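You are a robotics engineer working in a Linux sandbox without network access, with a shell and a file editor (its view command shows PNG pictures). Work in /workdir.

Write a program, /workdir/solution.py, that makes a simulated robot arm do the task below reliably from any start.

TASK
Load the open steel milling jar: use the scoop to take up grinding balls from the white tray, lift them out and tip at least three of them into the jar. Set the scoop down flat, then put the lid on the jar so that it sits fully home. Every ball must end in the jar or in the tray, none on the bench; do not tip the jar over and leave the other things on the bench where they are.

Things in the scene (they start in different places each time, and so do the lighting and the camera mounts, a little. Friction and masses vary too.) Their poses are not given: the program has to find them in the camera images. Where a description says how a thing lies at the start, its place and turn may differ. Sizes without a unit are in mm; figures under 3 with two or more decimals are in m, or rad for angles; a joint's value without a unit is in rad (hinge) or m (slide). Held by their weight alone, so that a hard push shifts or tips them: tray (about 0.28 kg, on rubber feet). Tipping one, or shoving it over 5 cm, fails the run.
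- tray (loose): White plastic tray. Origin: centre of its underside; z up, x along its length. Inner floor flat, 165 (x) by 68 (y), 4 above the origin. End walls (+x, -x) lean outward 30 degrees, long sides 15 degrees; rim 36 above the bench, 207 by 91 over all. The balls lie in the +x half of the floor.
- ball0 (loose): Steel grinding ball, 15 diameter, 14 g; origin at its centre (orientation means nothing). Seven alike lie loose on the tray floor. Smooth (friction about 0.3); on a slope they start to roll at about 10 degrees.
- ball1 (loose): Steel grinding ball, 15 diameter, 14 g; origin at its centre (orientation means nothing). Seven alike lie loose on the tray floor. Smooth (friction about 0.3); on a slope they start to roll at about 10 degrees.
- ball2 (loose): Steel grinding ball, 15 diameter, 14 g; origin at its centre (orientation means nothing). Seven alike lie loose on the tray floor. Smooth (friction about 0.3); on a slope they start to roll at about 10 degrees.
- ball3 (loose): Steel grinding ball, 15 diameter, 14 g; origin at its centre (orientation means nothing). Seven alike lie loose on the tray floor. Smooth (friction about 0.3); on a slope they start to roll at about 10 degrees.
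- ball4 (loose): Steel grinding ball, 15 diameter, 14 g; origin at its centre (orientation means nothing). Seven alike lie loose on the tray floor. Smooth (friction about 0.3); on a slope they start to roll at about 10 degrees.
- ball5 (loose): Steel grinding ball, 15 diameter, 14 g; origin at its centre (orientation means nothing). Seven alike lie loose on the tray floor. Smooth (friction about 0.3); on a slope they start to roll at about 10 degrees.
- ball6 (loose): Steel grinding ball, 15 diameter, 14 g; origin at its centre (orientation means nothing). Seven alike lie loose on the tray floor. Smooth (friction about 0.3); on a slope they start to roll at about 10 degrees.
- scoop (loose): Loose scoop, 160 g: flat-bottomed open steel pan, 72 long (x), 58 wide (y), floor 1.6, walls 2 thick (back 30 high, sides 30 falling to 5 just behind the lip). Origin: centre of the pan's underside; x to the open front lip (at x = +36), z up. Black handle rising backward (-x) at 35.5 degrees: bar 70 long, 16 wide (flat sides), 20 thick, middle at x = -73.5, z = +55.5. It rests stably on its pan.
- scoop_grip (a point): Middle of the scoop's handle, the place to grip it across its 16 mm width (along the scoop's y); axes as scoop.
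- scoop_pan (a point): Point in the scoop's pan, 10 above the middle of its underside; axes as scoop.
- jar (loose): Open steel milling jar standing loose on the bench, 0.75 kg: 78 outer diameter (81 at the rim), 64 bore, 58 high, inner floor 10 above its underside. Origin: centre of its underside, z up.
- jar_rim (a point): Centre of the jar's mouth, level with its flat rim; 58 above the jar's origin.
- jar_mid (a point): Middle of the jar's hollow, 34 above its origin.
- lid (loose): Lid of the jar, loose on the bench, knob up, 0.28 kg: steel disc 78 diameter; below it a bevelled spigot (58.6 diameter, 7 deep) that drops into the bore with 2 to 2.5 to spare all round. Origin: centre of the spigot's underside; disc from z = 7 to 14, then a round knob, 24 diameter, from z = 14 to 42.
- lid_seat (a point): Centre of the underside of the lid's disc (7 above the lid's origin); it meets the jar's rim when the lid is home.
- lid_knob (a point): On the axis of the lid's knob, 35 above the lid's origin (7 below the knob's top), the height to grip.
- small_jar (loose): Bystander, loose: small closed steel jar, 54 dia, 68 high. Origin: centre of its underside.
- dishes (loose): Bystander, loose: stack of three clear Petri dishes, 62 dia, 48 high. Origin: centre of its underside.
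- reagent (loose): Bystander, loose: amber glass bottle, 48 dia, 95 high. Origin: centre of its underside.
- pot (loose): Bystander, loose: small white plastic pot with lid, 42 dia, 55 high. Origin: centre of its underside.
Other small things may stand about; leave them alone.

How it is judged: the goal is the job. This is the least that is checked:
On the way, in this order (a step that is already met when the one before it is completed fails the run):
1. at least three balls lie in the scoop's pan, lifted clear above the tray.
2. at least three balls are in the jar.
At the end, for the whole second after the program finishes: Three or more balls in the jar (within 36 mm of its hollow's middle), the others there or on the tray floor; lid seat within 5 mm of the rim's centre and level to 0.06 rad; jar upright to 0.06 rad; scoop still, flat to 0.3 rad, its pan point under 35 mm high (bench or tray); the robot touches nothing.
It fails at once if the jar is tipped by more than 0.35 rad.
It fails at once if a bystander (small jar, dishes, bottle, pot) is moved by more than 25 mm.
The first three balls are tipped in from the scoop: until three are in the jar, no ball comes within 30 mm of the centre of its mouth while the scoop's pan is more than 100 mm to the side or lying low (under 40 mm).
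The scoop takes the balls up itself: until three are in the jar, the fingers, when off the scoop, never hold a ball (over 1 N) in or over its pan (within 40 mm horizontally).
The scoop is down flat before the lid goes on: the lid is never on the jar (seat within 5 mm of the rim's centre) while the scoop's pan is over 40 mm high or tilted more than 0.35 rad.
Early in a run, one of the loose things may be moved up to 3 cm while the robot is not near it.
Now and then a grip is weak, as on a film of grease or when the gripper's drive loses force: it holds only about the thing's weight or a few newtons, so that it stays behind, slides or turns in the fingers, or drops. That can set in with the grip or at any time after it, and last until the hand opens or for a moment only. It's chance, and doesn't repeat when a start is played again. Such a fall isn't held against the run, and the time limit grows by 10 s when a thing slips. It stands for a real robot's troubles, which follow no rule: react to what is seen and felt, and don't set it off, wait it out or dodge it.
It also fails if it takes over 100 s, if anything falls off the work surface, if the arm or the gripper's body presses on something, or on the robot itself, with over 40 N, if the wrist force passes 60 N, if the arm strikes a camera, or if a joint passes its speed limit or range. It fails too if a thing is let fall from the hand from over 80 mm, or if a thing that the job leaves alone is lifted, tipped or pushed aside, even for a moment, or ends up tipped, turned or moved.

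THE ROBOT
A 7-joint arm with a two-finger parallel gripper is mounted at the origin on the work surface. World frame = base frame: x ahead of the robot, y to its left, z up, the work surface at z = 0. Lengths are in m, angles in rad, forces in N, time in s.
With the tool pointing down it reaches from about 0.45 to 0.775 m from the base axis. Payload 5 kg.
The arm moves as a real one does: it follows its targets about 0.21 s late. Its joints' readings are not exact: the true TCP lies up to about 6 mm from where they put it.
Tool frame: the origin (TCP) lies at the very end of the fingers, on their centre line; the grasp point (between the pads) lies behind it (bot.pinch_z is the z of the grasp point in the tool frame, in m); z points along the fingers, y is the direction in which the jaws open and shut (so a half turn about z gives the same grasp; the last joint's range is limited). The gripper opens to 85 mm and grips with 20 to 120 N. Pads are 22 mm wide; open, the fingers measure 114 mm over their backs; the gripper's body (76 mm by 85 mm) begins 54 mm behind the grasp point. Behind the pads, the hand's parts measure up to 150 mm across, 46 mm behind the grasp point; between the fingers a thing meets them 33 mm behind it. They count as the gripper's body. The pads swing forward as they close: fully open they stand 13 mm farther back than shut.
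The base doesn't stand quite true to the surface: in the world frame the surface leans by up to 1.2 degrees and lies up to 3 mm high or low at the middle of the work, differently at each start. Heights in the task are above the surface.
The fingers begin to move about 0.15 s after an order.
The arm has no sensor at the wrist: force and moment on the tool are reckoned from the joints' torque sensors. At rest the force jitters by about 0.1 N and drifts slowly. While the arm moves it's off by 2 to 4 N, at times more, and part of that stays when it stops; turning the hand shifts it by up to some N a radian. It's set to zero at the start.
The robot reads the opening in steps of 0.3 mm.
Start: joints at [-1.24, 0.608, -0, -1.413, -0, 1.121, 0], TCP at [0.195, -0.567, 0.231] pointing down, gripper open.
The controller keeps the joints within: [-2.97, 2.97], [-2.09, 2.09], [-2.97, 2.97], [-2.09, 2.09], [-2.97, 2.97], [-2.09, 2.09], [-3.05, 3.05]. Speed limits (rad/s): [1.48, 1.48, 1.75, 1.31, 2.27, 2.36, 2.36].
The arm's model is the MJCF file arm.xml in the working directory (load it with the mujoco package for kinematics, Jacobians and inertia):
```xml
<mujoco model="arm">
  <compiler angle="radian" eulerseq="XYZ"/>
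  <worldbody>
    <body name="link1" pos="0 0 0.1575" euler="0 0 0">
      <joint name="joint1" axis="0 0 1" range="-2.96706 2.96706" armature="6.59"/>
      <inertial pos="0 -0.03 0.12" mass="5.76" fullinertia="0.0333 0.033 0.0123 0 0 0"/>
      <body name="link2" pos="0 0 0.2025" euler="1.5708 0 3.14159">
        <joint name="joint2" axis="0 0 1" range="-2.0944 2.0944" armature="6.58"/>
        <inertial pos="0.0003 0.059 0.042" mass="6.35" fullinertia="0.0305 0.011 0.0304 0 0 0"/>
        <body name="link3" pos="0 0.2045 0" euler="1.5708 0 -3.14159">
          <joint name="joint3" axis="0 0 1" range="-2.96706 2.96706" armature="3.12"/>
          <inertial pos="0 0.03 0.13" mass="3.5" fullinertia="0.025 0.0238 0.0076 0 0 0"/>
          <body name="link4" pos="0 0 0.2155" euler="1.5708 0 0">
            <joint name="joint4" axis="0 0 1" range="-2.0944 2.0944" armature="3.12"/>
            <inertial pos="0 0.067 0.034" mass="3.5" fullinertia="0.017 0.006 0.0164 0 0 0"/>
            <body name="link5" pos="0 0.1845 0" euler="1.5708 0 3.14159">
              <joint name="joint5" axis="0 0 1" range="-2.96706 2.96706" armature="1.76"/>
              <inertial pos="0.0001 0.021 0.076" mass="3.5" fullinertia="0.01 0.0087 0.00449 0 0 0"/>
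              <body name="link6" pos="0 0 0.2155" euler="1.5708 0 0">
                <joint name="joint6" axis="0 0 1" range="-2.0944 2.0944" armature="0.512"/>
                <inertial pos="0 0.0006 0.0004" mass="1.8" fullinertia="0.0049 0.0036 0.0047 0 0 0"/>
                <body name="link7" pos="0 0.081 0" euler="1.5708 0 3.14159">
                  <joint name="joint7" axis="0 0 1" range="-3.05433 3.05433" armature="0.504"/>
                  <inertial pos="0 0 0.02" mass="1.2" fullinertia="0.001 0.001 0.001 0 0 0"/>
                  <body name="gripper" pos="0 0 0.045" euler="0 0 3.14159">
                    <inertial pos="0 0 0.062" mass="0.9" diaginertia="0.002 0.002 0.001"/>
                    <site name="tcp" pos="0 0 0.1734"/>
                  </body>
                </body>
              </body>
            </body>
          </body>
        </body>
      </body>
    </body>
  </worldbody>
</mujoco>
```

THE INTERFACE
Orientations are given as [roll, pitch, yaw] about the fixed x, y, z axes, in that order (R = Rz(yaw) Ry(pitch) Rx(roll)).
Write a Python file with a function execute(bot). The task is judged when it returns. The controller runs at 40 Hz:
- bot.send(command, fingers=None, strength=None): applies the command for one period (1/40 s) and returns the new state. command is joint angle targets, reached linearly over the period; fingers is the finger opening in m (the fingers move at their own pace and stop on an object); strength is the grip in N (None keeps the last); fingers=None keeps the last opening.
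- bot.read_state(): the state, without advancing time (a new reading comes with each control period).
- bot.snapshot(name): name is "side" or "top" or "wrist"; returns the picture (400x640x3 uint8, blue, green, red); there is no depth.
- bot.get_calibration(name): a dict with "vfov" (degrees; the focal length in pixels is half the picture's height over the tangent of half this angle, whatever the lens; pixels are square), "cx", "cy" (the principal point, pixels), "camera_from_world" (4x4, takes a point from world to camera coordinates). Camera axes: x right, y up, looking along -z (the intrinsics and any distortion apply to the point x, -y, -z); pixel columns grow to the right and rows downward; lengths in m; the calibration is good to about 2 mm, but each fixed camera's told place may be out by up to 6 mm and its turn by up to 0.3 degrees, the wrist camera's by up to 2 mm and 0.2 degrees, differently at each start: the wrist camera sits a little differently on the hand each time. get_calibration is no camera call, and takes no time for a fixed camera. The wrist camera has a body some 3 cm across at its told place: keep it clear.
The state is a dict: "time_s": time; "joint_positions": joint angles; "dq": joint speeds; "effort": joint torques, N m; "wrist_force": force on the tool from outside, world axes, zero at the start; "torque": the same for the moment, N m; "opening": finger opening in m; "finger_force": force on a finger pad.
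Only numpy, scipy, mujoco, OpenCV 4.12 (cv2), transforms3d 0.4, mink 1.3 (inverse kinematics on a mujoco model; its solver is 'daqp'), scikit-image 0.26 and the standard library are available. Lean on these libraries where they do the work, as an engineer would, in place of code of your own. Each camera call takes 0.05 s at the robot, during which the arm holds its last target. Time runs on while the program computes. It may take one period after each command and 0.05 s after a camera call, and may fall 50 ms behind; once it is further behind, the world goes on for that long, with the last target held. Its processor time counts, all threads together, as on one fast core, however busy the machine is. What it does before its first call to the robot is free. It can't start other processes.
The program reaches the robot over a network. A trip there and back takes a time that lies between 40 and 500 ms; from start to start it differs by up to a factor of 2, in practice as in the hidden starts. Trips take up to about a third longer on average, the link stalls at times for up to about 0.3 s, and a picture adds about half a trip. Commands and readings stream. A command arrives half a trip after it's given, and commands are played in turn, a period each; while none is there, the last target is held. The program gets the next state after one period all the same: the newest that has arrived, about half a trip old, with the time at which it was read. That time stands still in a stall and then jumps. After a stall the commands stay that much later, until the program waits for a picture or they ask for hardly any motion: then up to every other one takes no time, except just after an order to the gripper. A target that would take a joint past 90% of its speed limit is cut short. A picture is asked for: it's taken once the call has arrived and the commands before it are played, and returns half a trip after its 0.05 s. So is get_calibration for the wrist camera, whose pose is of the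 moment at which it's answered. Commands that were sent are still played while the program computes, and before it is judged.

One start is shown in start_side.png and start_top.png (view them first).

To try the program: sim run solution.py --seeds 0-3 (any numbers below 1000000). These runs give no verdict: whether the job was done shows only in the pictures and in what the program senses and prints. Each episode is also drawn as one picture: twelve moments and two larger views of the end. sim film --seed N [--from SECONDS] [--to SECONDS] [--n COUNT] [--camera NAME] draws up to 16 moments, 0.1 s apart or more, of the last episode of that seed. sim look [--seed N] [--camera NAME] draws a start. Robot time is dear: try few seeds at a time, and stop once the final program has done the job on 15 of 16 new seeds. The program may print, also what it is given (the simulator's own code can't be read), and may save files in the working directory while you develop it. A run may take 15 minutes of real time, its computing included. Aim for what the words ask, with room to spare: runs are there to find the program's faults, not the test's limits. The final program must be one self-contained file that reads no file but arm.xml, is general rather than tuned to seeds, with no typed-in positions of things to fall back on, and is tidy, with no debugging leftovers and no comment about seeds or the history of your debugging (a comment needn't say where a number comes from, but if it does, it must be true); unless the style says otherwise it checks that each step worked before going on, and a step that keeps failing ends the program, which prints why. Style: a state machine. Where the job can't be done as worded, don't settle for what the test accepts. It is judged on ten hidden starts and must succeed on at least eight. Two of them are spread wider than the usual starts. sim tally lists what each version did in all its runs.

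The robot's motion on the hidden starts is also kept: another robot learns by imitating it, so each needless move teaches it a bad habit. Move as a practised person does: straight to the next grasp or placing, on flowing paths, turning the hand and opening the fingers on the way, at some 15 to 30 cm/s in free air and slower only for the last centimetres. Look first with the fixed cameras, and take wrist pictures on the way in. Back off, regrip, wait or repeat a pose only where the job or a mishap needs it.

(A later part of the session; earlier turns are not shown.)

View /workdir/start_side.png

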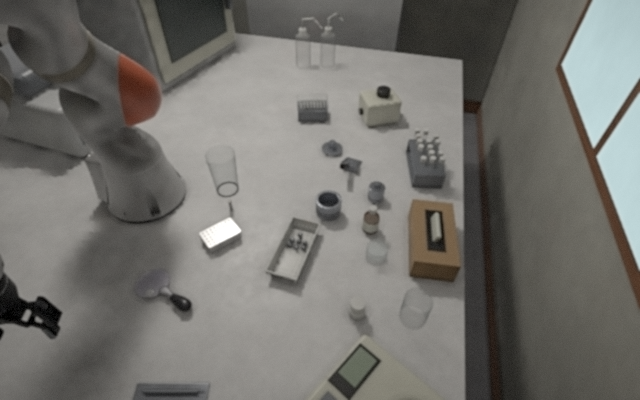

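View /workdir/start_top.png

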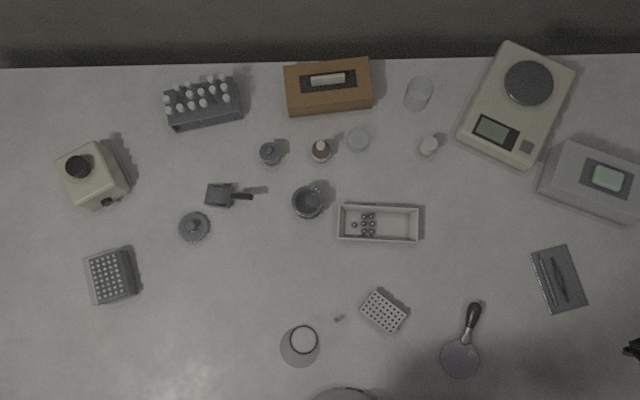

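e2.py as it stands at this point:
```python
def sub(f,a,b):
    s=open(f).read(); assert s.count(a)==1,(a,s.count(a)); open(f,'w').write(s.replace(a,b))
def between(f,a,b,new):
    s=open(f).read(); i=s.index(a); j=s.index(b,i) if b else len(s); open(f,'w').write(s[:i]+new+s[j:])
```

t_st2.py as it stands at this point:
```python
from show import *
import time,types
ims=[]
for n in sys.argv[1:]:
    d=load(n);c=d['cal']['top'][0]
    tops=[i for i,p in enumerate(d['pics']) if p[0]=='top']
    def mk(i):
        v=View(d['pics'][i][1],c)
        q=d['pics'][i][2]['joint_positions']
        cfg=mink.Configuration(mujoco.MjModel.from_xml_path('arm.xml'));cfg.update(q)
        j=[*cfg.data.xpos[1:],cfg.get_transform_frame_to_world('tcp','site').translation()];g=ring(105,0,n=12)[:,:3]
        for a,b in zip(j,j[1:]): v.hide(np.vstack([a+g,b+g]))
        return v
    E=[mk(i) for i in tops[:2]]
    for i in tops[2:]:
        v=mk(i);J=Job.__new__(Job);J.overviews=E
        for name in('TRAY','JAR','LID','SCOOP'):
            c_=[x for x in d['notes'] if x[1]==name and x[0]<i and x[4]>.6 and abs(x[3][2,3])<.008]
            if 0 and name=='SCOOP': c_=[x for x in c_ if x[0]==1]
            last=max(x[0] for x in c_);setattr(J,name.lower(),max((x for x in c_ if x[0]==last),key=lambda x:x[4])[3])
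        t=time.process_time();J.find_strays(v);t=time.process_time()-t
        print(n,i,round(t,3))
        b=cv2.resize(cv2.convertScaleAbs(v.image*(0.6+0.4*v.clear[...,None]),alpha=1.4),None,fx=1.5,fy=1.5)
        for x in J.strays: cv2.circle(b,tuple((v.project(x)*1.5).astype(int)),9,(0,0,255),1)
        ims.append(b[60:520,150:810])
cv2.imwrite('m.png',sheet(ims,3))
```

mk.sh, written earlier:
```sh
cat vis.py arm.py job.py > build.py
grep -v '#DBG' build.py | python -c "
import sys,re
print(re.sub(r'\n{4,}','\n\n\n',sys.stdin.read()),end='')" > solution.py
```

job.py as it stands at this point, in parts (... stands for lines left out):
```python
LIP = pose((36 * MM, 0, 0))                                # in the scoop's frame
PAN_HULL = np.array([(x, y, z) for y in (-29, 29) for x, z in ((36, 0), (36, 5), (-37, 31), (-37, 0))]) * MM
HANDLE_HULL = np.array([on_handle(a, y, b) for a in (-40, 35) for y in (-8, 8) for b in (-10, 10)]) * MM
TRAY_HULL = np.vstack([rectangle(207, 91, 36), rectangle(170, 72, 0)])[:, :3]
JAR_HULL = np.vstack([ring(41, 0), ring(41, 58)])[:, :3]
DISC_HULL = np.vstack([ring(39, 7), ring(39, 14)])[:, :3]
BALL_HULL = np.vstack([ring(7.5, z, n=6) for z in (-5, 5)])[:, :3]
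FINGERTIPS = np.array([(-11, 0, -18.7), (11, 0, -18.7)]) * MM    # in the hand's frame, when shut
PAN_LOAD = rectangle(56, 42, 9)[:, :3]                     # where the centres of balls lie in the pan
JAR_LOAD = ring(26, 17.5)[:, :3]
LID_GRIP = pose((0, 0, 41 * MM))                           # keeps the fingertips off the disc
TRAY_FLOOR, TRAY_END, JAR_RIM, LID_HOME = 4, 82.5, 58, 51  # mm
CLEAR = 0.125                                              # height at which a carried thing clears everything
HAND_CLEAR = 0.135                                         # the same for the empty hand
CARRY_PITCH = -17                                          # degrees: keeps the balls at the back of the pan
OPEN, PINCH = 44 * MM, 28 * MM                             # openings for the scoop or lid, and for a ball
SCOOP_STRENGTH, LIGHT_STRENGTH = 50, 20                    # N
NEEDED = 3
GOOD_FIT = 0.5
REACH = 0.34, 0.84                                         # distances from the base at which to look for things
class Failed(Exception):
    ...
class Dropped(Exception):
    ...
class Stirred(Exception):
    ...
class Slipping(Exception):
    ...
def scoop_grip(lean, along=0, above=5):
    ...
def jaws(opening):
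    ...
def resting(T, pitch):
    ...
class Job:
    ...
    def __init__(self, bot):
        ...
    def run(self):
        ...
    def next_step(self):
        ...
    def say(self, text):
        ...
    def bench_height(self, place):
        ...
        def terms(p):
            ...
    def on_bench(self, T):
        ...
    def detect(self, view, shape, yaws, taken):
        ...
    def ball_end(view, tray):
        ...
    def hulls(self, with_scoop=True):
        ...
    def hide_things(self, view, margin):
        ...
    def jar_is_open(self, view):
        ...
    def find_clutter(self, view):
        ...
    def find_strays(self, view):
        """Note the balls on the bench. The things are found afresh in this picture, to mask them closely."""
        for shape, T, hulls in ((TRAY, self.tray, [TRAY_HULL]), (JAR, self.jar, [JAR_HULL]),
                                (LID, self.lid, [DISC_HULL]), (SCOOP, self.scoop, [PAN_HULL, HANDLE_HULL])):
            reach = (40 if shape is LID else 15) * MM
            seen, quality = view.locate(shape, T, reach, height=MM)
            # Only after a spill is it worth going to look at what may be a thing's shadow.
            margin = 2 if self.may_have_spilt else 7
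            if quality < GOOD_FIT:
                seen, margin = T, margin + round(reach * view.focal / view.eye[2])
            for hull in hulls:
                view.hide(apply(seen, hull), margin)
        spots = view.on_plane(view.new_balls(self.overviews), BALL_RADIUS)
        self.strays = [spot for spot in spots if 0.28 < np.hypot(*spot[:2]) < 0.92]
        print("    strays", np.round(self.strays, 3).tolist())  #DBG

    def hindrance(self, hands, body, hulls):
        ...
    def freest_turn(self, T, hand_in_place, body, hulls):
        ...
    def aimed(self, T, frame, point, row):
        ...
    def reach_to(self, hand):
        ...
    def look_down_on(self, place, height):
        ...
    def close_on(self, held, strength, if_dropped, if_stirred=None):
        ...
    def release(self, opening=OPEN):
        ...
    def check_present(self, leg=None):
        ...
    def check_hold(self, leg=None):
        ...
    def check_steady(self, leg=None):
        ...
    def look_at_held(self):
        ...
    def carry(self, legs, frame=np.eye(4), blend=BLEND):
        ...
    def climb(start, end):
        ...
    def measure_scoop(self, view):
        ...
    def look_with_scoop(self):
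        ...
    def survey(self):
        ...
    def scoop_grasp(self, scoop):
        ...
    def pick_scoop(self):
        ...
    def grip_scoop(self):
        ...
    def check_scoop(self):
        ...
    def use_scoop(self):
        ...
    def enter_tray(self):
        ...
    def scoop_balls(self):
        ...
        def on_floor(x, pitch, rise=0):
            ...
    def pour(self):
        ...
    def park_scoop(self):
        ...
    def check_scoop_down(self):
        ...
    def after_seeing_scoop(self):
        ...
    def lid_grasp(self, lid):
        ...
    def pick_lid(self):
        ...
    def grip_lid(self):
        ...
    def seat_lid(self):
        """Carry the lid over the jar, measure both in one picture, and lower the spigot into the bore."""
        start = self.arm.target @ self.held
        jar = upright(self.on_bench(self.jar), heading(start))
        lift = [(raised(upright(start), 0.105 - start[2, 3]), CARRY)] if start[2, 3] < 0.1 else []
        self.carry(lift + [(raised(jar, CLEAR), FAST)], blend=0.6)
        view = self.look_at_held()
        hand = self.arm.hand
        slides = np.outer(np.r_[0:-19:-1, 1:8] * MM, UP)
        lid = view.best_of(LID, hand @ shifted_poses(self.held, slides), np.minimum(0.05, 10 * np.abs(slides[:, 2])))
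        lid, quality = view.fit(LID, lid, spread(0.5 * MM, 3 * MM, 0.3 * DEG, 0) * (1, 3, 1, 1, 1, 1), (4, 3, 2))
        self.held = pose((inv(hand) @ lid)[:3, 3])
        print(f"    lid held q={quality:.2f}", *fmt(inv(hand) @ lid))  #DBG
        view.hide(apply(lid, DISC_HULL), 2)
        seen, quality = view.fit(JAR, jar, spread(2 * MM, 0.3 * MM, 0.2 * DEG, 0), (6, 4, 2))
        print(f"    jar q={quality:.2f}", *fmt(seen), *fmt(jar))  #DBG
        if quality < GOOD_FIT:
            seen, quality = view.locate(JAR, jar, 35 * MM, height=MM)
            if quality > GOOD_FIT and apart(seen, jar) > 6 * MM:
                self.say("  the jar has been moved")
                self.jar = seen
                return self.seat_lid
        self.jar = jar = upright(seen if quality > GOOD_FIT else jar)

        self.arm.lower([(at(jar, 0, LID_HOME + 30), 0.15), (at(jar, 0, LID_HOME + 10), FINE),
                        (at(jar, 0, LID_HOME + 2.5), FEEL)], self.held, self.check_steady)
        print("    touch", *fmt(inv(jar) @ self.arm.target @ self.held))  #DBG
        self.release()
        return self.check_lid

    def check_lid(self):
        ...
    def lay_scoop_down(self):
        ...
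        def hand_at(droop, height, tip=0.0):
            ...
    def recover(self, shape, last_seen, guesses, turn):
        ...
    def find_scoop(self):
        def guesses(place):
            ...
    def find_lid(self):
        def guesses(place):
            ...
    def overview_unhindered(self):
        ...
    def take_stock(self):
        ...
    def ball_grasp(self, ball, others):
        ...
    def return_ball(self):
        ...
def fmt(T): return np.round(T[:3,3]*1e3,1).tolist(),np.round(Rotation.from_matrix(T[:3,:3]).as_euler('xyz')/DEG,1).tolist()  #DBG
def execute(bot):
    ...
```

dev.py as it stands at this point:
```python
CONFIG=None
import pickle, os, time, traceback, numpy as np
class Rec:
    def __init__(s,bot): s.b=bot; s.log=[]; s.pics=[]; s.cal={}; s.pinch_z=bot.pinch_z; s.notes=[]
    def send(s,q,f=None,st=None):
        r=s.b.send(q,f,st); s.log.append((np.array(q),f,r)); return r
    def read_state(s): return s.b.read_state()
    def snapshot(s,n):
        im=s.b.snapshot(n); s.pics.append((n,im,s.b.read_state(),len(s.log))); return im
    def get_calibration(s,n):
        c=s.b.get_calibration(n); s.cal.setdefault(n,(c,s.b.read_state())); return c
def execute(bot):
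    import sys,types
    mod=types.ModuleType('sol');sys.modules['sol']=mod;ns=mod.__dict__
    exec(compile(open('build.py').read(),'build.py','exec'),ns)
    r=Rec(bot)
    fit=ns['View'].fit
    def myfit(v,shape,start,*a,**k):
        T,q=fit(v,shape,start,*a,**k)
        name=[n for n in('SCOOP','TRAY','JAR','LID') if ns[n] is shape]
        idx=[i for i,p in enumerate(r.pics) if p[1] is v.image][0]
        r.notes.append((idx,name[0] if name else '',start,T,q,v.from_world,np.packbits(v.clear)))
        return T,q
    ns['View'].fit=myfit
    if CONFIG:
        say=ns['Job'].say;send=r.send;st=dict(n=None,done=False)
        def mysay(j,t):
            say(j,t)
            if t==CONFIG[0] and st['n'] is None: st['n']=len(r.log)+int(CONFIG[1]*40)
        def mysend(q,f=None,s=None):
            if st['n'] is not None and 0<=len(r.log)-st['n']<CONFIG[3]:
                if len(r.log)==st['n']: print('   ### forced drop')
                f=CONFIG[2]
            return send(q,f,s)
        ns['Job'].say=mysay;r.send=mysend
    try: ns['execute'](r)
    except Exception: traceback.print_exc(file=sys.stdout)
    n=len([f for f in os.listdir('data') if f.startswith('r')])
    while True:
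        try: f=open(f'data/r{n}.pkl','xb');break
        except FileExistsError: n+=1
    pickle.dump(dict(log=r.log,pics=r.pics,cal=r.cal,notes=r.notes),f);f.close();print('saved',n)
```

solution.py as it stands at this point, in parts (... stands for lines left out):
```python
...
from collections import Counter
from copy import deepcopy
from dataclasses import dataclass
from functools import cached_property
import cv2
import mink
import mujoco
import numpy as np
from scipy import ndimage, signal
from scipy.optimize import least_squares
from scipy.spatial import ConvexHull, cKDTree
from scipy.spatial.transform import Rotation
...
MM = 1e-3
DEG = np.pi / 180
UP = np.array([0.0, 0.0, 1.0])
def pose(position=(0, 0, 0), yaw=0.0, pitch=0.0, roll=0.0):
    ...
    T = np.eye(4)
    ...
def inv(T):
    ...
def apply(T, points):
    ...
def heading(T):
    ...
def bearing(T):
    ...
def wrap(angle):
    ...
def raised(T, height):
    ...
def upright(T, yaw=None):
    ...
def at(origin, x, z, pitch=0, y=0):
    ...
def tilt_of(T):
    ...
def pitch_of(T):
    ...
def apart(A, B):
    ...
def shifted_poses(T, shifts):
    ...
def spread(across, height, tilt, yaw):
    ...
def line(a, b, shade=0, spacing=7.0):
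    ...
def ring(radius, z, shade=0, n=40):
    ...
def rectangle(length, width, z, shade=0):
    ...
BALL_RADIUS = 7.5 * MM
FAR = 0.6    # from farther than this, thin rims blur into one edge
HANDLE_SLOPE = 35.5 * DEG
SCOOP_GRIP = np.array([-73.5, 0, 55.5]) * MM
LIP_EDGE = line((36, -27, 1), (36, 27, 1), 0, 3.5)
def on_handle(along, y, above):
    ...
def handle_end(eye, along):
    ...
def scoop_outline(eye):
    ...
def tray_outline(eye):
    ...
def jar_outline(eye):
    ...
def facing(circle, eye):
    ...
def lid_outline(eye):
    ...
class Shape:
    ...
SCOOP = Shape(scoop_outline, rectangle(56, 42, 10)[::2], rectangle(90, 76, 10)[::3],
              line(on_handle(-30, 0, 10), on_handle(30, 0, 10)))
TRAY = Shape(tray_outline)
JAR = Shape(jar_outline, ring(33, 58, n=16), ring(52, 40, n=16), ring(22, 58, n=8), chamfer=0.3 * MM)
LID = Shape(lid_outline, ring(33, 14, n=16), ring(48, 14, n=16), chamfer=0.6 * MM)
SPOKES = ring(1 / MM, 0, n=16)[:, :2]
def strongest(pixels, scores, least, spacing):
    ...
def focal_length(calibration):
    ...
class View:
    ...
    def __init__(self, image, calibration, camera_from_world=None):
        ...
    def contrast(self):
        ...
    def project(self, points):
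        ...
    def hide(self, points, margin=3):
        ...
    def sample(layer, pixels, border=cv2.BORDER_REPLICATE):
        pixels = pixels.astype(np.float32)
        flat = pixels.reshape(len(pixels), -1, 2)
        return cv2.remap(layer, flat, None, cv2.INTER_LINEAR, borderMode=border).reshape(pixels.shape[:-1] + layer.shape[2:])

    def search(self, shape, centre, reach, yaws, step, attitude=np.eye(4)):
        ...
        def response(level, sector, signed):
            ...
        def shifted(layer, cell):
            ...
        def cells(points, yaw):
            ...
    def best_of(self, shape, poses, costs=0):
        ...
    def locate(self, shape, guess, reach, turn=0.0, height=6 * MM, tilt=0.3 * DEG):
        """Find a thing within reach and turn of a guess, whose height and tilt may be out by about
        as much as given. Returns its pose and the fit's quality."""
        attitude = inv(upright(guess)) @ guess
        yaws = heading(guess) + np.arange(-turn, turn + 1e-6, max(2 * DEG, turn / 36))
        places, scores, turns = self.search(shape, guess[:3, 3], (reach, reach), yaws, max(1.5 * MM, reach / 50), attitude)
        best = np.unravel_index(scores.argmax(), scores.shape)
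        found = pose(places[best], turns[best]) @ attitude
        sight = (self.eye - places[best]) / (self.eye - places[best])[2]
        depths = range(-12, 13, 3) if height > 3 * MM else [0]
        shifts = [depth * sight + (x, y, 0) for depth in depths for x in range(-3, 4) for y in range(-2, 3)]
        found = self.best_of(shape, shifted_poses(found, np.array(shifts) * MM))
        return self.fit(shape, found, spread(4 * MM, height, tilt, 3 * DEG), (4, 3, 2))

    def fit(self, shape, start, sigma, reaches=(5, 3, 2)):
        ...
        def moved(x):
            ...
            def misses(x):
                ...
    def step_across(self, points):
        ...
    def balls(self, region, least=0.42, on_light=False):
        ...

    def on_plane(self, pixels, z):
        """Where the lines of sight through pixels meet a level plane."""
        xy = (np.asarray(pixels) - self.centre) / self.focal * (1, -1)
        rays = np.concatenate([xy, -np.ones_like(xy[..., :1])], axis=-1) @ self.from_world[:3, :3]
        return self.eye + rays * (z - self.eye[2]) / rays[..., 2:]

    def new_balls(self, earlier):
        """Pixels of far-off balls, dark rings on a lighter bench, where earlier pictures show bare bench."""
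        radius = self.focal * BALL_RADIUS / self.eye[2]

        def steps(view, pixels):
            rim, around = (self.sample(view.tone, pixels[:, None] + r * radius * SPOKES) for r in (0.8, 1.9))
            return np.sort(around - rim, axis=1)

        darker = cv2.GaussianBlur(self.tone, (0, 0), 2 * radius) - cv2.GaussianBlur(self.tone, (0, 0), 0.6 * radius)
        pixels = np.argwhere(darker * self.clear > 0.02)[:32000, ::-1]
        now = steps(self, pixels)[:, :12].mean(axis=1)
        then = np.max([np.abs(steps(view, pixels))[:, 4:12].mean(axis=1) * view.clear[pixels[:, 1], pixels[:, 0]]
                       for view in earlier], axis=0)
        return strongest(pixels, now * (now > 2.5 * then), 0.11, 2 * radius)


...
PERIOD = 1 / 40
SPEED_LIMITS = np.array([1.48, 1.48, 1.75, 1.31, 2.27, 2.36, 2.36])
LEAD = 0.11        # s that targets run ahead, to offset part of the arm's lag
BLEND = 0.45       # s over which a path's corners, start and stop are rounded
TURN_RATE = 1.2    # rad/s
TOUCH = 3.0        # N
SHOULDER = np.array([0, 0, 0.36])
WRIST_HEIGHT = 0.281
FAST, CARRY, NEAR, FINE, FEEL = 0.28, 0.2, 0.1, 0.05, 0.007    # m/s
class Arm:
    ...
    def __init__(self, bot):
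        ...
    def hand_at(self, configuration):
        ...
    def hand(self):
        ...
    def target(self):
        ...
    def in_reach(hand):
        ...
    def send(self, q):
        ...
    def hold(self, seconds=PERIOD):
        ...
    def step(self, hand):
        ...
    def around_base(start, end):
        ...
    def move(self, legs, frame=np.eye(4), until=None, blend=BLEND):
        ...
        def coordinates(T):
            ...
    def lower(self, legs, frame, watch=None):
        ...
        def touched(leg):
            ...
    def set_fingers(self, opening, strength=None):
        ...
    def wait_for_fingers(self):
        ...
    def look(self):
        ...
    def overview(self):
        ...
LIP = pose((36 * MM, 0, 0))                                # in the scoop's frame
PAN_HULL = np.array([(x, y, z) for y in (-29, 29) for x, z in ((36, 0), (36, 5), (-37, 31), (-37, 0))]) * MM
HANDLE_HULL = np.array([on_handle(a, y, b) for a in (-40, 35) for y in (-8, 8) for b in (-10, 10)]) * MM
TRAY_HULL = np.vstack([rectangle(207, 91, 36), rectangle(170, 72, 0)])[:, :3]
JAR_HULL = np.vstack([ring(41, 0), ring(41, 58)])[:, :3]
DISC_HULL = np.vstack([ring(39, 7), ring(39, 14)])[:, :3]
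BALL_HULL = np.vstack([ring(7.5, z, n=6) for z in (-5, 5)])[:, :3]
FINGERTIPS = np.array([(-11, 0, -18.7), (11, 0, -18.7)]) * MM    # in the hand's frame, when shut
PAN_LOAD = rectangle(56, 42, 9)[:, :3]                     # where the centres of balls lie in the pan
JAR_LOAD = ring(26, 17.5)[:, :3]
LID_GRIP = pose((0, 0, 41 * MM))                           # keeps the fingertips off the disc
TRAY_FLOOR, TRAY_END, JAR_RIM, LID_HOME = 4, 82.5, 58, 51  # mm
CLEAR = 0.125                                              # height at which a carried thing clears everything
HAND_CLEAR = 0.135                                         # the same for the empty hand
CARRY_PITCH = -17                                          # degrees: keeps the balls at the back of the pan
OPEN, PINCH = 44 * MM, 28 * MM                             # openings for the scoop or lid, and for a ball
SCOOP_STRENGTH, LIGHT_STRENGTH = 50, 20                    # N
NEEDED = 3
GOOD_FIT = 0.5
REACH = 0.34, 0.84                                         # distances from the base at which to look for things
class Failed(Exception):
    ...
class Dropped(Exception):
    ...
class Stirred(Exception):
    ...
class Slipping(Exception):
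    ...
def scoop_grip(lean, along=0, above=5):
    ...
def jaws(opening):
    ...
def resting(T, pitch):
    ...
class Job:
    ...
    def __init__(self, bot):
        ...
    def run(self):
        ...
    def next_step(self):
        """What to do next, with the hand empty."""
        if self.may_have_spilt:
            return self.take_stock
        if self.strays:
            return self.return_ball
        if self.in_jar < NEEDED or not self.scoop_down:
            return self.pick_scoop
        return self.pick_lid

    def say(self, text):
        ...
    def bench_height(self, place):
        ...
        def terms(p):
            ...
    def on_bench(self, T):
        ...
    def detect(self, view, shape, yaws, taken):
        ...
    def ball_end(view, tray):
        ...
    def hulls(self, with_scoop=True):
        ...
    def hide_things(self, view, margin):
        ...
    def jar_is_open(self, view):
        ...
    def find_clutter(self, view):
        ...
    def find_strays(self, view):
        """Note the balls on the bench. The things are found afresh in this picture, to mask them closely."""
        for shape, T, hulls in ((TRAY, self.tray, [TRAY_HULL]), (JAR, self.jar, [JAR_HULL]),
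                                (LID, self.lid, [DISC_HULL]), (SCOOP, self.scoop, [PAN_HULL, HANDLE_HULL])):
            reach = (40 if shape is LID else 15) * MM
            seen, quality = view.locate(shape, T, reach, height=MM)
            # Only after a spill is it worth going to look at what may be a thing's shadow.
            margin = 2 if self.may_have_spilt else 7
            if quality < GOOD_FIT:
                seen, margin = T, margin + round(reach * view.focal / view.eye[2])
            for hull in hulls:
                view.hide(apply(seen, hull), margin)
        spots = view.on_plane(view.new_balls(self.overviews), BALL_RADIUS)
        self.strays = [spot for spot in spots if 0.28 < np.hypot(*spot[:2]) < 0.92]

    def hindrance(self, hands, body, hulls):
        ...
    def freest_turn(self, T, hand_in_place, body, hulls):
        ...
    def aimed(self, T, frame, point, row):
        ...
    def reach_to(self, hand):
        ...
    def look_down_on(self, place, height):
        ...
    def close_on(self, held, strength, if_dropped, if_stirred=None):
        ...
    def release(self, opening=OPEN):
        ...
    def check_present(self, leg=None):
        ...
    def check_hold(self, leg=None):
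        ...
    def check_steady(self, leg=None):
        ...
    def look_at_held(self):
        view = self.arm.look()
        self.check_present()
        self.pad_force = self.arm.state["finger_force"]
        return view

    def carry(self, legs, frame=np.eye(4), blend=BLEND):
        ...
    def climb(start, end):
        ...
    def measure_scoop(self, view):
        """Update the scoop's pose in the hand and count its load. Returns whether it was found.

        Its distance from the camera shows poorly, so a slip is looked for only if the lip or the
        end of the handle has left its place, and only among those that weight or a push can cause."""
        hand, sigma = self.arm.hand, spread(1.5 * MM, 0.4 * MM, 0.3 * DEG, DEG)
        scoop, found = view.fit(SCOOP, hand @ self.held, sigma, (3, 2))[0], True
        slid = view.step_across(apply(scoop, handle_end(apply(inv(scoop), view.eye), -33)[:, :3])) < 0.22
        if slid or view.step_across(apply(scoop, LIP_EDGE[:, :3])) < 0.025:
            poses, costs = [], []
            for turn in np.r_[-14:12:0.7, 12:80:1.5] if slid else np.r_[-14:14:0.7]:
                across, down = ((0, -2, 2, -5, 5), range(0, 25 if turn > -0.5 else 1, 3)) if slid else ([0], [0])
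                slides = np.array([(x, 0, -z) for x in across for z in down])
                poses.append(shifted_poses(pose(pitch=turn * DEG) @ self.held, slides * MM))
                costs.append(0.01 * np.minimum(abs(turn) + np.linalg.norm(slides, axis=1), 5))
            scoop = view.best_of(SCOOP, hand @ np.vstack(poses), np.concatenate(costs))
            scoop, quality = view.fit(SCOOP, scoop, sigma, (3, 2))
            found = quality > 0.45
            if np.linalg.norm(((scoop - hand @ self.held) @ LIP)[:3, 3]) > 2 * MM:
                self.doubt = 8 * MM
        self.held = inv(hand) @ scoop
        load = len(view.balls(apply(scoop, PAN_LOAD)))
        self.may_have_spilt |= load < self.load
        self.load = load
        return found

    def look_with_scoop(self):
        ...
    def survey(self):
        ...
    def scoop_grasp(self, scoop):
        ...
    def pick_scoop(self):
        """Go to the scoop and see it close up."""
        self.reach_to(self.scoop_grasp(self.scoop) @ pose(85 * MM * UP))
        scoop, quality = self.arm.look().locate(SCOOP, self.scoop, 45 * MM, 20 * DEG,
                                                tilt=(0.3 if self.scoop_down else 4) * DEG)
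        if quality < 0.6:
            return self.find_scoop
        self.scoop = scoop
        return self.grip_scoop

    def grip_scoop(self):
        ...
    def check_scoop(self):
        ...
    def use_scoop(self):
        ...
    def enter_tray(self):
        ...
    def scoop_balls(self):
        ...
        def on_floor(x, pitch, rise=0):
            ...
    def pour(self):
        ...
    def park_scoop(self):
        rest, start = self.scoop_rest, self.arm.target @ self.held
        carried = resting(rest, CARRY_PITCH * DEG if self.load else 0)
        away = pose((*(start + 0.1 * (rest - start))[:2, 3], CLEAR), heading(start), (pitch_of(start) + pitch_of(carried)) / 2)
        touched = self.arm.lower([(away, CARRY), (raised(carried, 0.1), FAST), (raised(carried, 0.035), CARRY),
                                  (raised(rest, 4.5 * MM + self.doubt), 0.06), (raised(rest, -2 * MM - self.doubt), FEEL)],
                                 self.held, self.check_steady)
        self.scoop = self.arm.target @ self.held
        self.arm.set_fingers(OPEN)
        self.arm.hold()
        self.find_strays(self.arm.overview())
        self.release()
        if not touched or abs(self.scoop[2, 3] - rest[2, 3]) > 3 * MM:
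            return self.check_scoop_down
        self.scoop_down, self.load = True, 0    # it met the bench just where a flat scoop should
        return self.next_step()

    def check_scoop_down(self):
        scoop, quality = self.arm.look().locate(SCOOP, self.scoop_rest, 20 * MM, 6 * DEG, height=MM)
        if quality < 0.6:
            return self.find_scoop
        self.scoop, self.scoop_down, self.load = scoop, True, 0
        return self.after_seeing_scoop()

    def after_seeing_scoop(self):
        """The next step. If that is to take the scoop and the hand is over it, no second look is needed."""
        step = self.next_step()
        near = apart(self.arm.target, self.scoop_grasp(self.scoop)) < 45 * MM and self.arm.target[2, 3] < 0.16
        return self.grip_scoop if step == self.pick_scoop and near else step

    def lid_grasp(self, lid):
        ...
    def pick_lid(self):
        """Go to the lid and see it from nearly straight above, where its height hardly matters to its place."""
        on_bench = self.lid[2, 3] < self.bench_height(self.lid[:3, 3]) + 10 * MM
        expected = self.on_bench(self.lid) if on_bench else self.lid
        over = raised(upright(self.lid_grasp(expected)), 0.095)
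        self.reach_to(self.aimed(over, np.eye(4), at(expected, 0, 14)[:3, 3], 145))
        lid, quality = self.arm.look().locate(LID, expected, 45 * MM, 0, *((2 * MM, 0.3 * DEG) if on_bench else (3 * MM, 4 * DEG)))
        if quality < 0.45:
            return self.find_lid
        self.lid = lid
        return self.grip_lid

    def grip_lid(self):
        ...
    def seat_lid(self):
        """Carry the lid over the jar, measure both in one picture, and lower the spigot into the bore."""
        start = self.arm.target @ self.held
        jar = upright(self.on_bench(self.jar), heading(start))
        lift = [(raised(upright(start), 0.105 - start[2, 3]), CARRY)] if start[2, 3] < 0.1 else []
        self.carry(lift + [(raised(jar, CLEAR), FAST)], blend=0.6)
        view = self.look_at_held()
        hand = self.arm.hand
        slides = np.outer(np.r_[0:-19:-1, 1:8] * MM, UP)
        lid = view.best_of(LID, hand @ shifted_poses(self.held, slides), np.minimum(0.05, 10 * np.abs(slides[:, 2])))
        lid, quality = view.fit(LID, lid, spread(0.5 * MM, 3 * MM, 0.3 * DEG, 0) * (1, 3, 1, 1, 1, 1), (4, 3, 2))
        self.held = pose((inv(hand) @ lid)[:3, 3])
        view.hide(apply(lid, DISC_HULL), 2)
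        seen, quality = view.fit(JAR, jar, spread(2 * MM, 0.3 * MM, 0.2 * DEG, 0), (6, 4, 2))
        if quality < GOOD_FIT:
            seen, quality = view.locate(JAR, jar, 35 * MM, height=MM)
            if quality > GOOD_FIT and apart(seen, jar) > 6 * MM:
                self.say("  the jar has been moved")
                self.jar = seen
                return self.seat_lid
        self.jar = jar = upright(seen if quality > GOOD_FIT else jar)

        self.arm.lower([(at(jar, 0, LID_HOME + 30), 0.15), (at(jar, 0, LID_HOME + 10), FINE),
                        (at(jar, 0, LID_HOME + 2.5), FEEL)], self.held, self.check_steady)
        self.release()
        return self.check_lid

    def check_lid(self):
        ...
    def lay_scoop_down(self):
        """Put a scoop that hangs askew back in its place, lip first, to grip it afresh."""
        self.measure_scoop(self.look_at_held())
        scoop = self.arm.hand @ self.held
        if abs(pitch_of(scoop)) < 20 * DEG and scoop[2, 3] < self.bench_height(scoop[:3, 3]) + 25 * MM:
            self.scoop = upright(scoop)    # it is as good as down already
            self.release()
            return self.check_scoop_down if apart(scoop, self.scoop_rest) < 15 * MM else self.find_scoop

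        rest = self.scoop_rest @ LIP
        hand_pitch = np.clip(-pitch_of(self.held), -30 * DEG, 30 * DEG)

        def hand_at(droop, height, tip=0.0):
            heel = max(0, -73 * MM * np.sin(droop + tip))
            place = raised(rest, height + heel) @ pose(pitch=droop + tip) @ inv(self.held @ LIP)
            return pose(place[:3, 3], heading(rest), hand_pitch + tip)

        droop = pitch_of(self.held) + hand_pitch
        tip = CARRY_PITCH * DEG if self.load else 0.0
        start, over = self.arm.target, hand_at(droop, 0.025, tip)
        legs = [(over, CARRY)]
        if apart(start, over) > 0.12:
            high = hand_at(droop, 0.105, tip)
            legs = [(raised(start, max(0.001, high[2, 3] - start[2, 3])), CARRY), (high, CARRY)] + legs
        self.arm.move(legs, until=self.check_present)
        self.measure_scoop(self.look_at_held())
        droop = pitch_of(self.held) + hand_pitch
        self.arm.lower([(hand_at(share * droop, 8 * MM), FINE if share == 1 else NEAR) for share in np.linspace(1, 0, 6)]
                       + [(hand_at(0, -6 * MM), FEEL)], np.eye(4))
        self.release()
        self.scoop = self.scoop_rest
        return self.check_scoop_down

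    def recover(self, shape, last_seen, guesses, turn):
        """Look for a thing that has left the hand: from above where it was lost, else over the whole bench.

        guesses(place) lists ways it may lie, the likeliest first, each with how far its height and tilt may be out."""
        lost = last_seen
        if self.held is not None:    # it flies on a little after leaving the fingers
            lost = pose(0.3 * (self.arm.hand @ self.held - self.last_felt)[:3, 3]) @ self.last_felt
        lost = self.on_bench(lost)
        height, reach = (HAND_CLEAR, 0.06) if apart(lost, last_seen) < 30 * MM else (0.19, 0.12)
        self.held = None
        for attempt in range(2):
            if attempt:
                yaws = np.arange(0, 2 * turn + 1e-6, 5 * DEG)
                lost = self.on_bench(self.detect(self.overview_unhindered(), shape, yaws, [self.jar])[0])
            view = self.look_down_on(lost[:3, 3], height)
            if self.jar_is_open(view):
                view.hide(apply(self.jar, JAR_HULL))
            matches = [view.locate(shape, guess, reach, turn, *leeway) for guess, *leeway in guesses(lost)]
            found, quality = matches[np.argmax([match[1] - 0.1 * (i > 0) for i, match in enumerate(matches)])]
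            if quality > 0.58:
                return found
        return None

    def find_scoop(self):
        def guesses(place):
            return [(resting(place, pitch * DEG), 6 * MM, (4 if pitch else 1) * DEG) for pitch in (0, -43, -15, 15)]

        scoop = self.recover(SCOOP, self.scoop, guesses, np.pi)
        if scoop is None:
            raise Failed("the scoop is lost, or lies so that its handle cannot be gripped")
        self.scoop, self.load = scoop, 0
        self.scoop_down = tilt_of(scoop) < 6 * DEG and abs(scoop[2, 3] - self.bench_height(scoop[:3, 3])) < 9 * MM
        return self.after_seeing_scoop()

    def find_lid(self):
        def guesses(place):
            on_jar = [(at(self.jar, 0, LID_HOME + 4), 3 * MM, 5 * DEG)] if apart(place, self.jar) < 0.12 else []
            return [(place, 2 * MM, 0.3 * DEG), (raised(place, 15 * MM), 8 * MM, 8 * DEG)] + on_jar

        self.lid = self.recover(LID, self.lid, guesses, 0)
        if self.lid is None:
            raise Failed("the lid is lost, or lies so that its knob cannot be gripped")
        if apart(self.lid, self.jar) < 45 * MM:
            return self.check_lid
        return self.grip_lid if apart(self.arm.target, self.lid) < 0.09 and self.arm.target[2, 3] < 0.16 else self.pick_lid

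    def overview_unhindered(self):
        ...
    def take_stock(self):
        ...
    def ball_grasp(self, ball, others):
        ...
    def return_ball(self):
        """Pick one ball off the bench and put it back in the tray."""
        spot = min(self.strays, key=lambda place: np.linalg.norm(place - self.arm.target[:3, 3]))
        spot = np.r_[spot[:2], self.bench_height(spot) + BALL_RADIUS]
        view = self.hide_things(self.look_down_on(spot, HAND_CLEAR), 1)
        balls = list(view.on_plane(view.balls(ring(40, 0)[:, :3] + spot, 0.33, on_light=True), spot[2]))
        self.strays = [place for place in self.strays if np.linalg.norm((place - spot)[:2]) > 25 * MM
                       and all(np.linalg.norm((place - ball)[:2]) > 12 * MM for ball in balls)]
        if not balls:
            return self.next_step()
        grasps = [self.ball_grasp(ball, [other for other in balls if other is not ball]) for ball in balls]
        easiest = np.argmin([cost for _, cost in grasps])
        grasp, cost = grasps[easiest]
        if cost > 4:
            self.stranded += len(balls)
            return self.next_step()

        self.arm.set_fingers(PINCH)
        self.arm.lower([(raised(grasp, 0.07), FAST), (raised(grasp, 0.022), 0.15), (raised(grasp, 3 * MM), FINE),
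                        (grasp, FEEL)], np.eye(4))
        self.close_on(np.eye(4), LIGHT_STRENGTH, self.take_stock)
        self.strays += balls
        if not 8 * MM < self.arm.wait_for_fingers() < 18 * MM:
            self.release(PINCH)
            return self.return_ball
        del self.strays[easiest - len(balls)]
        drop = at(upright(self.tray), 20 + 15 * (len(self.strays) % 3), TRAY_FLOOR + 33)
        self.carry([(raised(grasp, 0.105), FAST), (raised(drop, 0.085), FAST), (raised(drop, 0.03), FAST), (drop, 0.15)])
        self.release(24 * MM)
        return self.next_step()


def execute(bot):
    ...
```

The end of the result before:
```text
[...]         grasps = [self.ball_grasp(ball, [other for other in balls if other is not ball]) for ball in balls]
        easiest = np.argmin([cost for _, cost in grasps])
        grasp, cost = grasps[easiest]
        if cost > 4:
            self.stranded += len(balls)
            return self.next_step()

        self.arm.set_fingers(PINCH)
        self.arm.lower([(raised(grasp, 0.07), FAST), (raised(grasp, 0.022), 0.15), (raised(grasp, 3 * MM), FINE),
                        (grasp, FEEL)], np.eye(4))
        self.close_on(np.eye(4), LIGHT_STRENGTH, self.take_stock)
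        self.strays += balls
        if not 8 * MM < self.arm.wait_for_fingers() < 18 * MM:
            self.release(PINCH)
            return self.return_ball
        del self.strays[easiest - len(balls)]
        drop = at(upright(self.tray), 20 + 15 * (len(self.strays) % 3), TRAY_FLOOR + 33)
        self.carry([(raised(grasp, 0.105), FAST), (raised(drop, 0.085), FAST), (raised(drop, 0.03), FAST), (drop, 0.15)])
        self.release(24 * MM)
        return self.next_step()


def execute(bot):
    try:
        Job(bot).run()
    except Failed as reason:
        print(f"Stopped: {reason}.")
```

```bash
cd /workdir && python - <<'EOF'
from e2 import *
sub('job.py','if self.in_jar < NEEDED or not self.scoop_down:','if self.in_jar < NEEDED or self.load or not self.scoop_down:')
sub('job.py','''        scoop, quality = self.arm.look().locate(SCOOP, self.scoop_rest, 20 * MM, 6 * DEG, height=MM)
''','''        view = self.arm.look()
        scoop, quality = view.locate(SCOOP, self.scoop_rest, 20 * MM, 6 * DEG, height=MM)
''')
between('job.py','''        self.scoop, self.scoop_down, self.load = scoop, True, 0
''','''        step = self.next_step()
        near''','''        self.scoop, self.scoop_down = scoop, True
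        return self.after_seeing_scoop(view)

    def after_seeing_scoop(self, view):
        """The next step. If that is to take the scoop and the hand is over it, no second look is needed."""
        self.load = len(view.balls(apply(self.scoop, PAN_LOAD))) if self.strokes else 0
''')
sub('job.py','''                return found
        return None
''','''                return found, view
        return None, view
''')
sub('job.py','scoop = self.recover(SCOOP','scoop, view = self.recover(SCOOP')
sub('job.py','self.lid = self.recover(LID','self.lid, _ = self.recover(LID')
sub('job.py','        self.scoop, self.load = scoop, 0\n','        self.scoop = scoop\n')
sub('job.py','return self.after_seeing_scoop()\n','return self.after_seeing_scoop(view)\n')
sub('job.py','''        away = pose((*(start + 0.1 * (rest - start))[:2, 3], CLEAR), heading(start), (pitch_of(start) + pitch_of(carried)) / 2)
        touched = self.arm.lower([(away, CARRY), (raised(carried, 0.1), FAST), (raised(carried, 0.035), CARRY),
                                  (raised(rest, 4.5 * MM + self.doubt), 0.06), (raised(rest, -2 * MM - self.doubt), FEEL)],
                                 self.held, self.check_steady)
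''','''        midway_pitch = (pitch_of(start) + pitch_of(carried)) / 2
        away = pose((*(start + 0.1 * (rest - start))[:2, 3], CLEAR), heading(start), midway_pitch)
        touched = self.arm.lower([(away, CARRY), (raised(carried, 0.1), FAST), (raised(carried, 0.035), CARRY),
                                  (raised(rest, 4.5 * MM + self.doubt), 0.06),
                                  (raised(rest, -2 * MM - self.doubt), FEEL)], self.held, self.check_steady)
''')
sub('job.py','''        lid, quality = self.arm.look().locate(LID, expected, 45 * MM, 0, *((2 * MM, 0.3 * DEG) if on_bench else (3 * MM, 4 * DEG)))
''','''        height, tilt = (2 * MM, 0.3 * DEG) if on_bench else (3 * MM, 4 * DEG)
        lid, quality = self.arm.look().locate(LID, expected, 45 * MM, 0, height, tilt)
''')
sub('job.py','''        lid, quality = view.fit(LID, lid, spread(0.5 * MM, 3 * MM, 0.3 * DEG, 0) * (1, 3, 1, 1, 1, 1), (4, 3, 2))''','''        lid, _ = view.fit(LID, lid, spread(0.5 * MM, 3 * MM, 0.3 * DEG, 0) * (1, 3, 1, 1, 1, 1), (4, 3, 2))''')
sub('job.py','lid held q={quality:.2f}','lid held q={_:.2f}')
sub('job.py','''        self.arm.lower([(hand_at(share * droop, 8 * MM), FINE if share == 1 else NEAR) for share in np.linspace(1, 0, 6)]
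                       + [(hand_at(0, -6 * MM), FEEL)], np.eye(4))
''','''        arc = [(hand_at(share * droop, 8 * MM), FINE if share == 1 else NEAR) for share in np.linspace(1, 0, 6)]
        self.arm.lower(arc + [(hand_at(0, -6 * MM), FEEL)], np.eye(4))
''')
sub('job.py','''        return self.grip_lid if apart(self.arm.target, self.lid) < 0.09 and self.arm.target[2, 3] < 0.16 else self.pick_lid
''','''        near = apart(self.arm.target, self.lid) < 0.09 and self.arm.target[2, 3] < 0.16
        return self.grip_lid if near else self.pick_lid
''')
sub('job.py','''        self.carry([(raised(grasp, 0.105), FAST), (raised(drop, 0.085), FAST), (raised(drop, 0.03), FAST), (drop, 0.15)])
''','''        self.carry([(raised(grasp, 0.105), FAST), (raised(drop, 0.085), FAST), (raised(drop, 0.03), FAST),
                    (drop, 0.15)])
''')
sub('vis.py','''        return cv2.remap(layer, flat, None, cv2.INTER_LINEAR, borderMode=border).reshape(pixels.shape[:-1] + layer.shape[2:])
''','''        values = cv2.remap(layer, flat, None, cv2.INTER_LINEAR, borderMode=border)
        return values.reshape(pixels.shape[:-1] + layer.shape[2:])
''')
sub('vis.py','''        places, scores, turns = self.search(shape, guess[:3, 3], (reach, reach), yaws, max(1.5 * MM, reach / 50), attitude)
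''','''        step = max(1.5 * MM, reach / 50)
        places, scores, turns = self.search(shape, guess[:3, 3], (reach, reach), yaws, step, attitude)
''')
sub('vis.py','''    def new_balls(self, earlier):
        """Pixels of far-off balls, dark rings on a lighter bench, where earlier pictures show bare bench."""''','''    def new_balls(self, earlier, nearest, farthest):
        """Places, within given distances of the base, of balls where earlier pictures show bare bench.
        From a fixed camera a ball is a dark ring on a lighter ground."""''')
sub('vis.py','''        pixels = np.argwhere(darker * self.clear > 0.02)[:32000, ::-1]
''','''        pixels = np.argwhere(darker * self.clear > 0.02)[:, ::-1]
        distances = np.linalg.norm(self.on_plane(pixels, BALL_RADIUS)[:, :2], axis=1)
        pixels = pixels[(distances > nearest) & (distances < farthest)]
        print("    candidates", len(pixels))  #DBG
''')
sub('vis.py','''        return strongest(pixels, now * (now > 2.5 * then), 0.11, 2 * radius)''','''        return self.on_plane(strongest(pixels, now * (now > 2.5 * then), 0.11, 2 * radius), BALL_RADIUS)''')
between('job.py','        spots = view.on_plane(view.new_balls','        print("    strays"','''        self.strays = list(view.new_balls(self.overviews, 0.28, 0.92))
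''')
EOF
bash mk.sh; awk 'length>120{print FNR": "length}' solution.py; sed -i "s/x\[1\]==name/name in x[1]/" t_st2.py; python t_st2.py 9 12 14 20 23 | cut -c1-150
sed 's/                f=CONFIG\[2\]/                if f==0: f=CONFIG[2]/; 1s/.*/CONFIG=("enter tray",1.5,.0157,70)/' dev.py > dev_a.py; sim run dev_a.py --seeds 23 | grep -v "^    \["
```

```text
seed 23: ran (59.09 s, 1.38 s of it while the program computed)
  peaks (forces smoothed over 0.04 s; joint_speed as a share of its limit): {'wrist_N': 26.48, 'joint_speed': 0.63}
  printed:
      0.1 s  survey
        tray 0.94 [606.4, -247.9, 0.0] [0.0, 0.0, 78.6]
        jar 0.99 [596.2, 112.3, 0.0] [0.0, 0.0, 0.0]
        scoop 0.94 [620.9, 310.8, 0.0] [0.0, 0.0, 105.0]
        lid 0.87 [445.7, 264.1, 0.0] [0.0, 0.0, -0.0]
      0.4 s  pick scoop
        scoop q=0.95 [616.2, 319.3, 1.0] [-0.1, -0.2, 105.7]
      5.5 s  grip scoop
        tray top q=0.75 [605.4, -247.6, 0.0] [0.1, 0.0, 78.5]
      7.5 s  enter tray
       ### forced drop
      9.4 s    something moved in the fingers
      9.4 s  check scoop
      9.9 s    the scoop is slipping
      9.9 s  lay scoop down
        held True slid=False load=0 [35.7, -0.3, 0.1] [-0.0, -0.0, 0.2]
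        held True slid=False load=0 [35.5, -0.4, -0.1] [-0.1, 0.2, 0.2]
     15.4 s  check scoop down
        down q=0.79 [0.4, 1.8, 0.5] [0.1, -0.1, 1.4] []
     15.9 s  grip scoop
     17.0 s  enter tray
     18.2 s    something moved in the fingers
     18.2 s  check scoop
        held True slid=True load=0 [22.4, -0.6, -23.0] [0.0, 11.1, 0.0]
     18.8 s    the scoop is slipping
     18.8 s  lay scoop down
        held True slid=False load=0 [22.5, -0.6, -22.9] [0.0, 11.0, 0.1]
        held True slid=False load=0 [22.4, -0.5, -22.8] [0.0, 11.0, 0.1]
     23.0 s  check scoop down
        down q=0.99 [0.5, -0.2, 0.9] [-0.0, -0.2, -0.1] []
     23.5 s  grip scoop
     24.8 s  enter tray
        held True slid=False load=0 [36.0, -0.1, -0.2] [-0.0, 0.1, 0.3]
        tray q=0.91 [608.9, -235.6, 6.2] [-0.0, 0.0, 79.5]
        touch [-6.0, -0.0, 5.6] [-0.0, 5.0, -0.0]
     30.5 s  scoop balls
        held True slid=False load=4 [35.8, -0.5, -0.6] [-0.1, 0.4, 0.1]
     34.1 s    4 balls in the pan
     34.1 s  pour
        held True slid=False load=4 [36.0, -0.5, -0.6] [-0.1, 0.4, 0.1]
        jar q=0.68 [595.9, 123.0, 3.8] [-0.1, 0.0, 79.2] [596.2, 112.3, 2.9] [0.0, 0.0, 79.2]
        held True slid=False load=0 [35.5, -0.1, -1.0] [-0.1, 0.5, 0.4]
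     39.7 s    4 tipped in, 3 to be seen past the lip
     39.7 s  park scoop
        touch True [-0.0, 0.0, 1.5] [0.0, 0.0, 0.0]
        candidates 13114
        strays []
     43.2 s  pick lid
        lid q=0.85 [425.6, 261.2, 0.6] [-0.0, -0.0, -0.0] [445.7, 264.1, 1.6] [0.0, 0.0, -0.0]
     45.4 s  grip lid
     47.3 s  seat lid
     48.1 s    it has slipped out of the fingers
     48.1 s  find lid
        match q=0.90 [425.8, 261.6, 0.7] [-0.1, 0.1, 105.3]
        match q=0.84 [425.9, 261.2, 0.5] [-0.3, 1.0, 105.3]
     49.2 s  grip lid
     51.4 s  seat lid
        lid held q=0.81 [-0.1, -0.3, -39.9] [0.0, -0.0, 0.0]
        jar q=0.74 [593.7, 123.5, 3.1] [-0.0, 0.0, 105.3] [595.9, 123.0, 3.1] [0.0, 0.0, 105.3]
        touch [0.0, 0.0, 53.5] [0.0, -0.0, 0.0]
     56.2 s  check lid
        lid q=0.85 [-0.1, 0.7, 50.8] [0.3, -0.4, 0.0]
     57.6 s  done: 4 balls in the jar, lid home
    saved 29
seed 23 drawn, picture: /workdir/pics/film_35_23.png
1 run
Traceback (most recent call last):
  File "/workdir/t_st2.py", line 21, in <module>
    t=time.process_time();J.find_strays(v);t=time.process_time()-t
                          ~~~~~~~~~~~~~^^^
  File "<string>", line 784, in find_strays
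AttributeError: 'Job' object has no attribute 'may_have_spilt'
```

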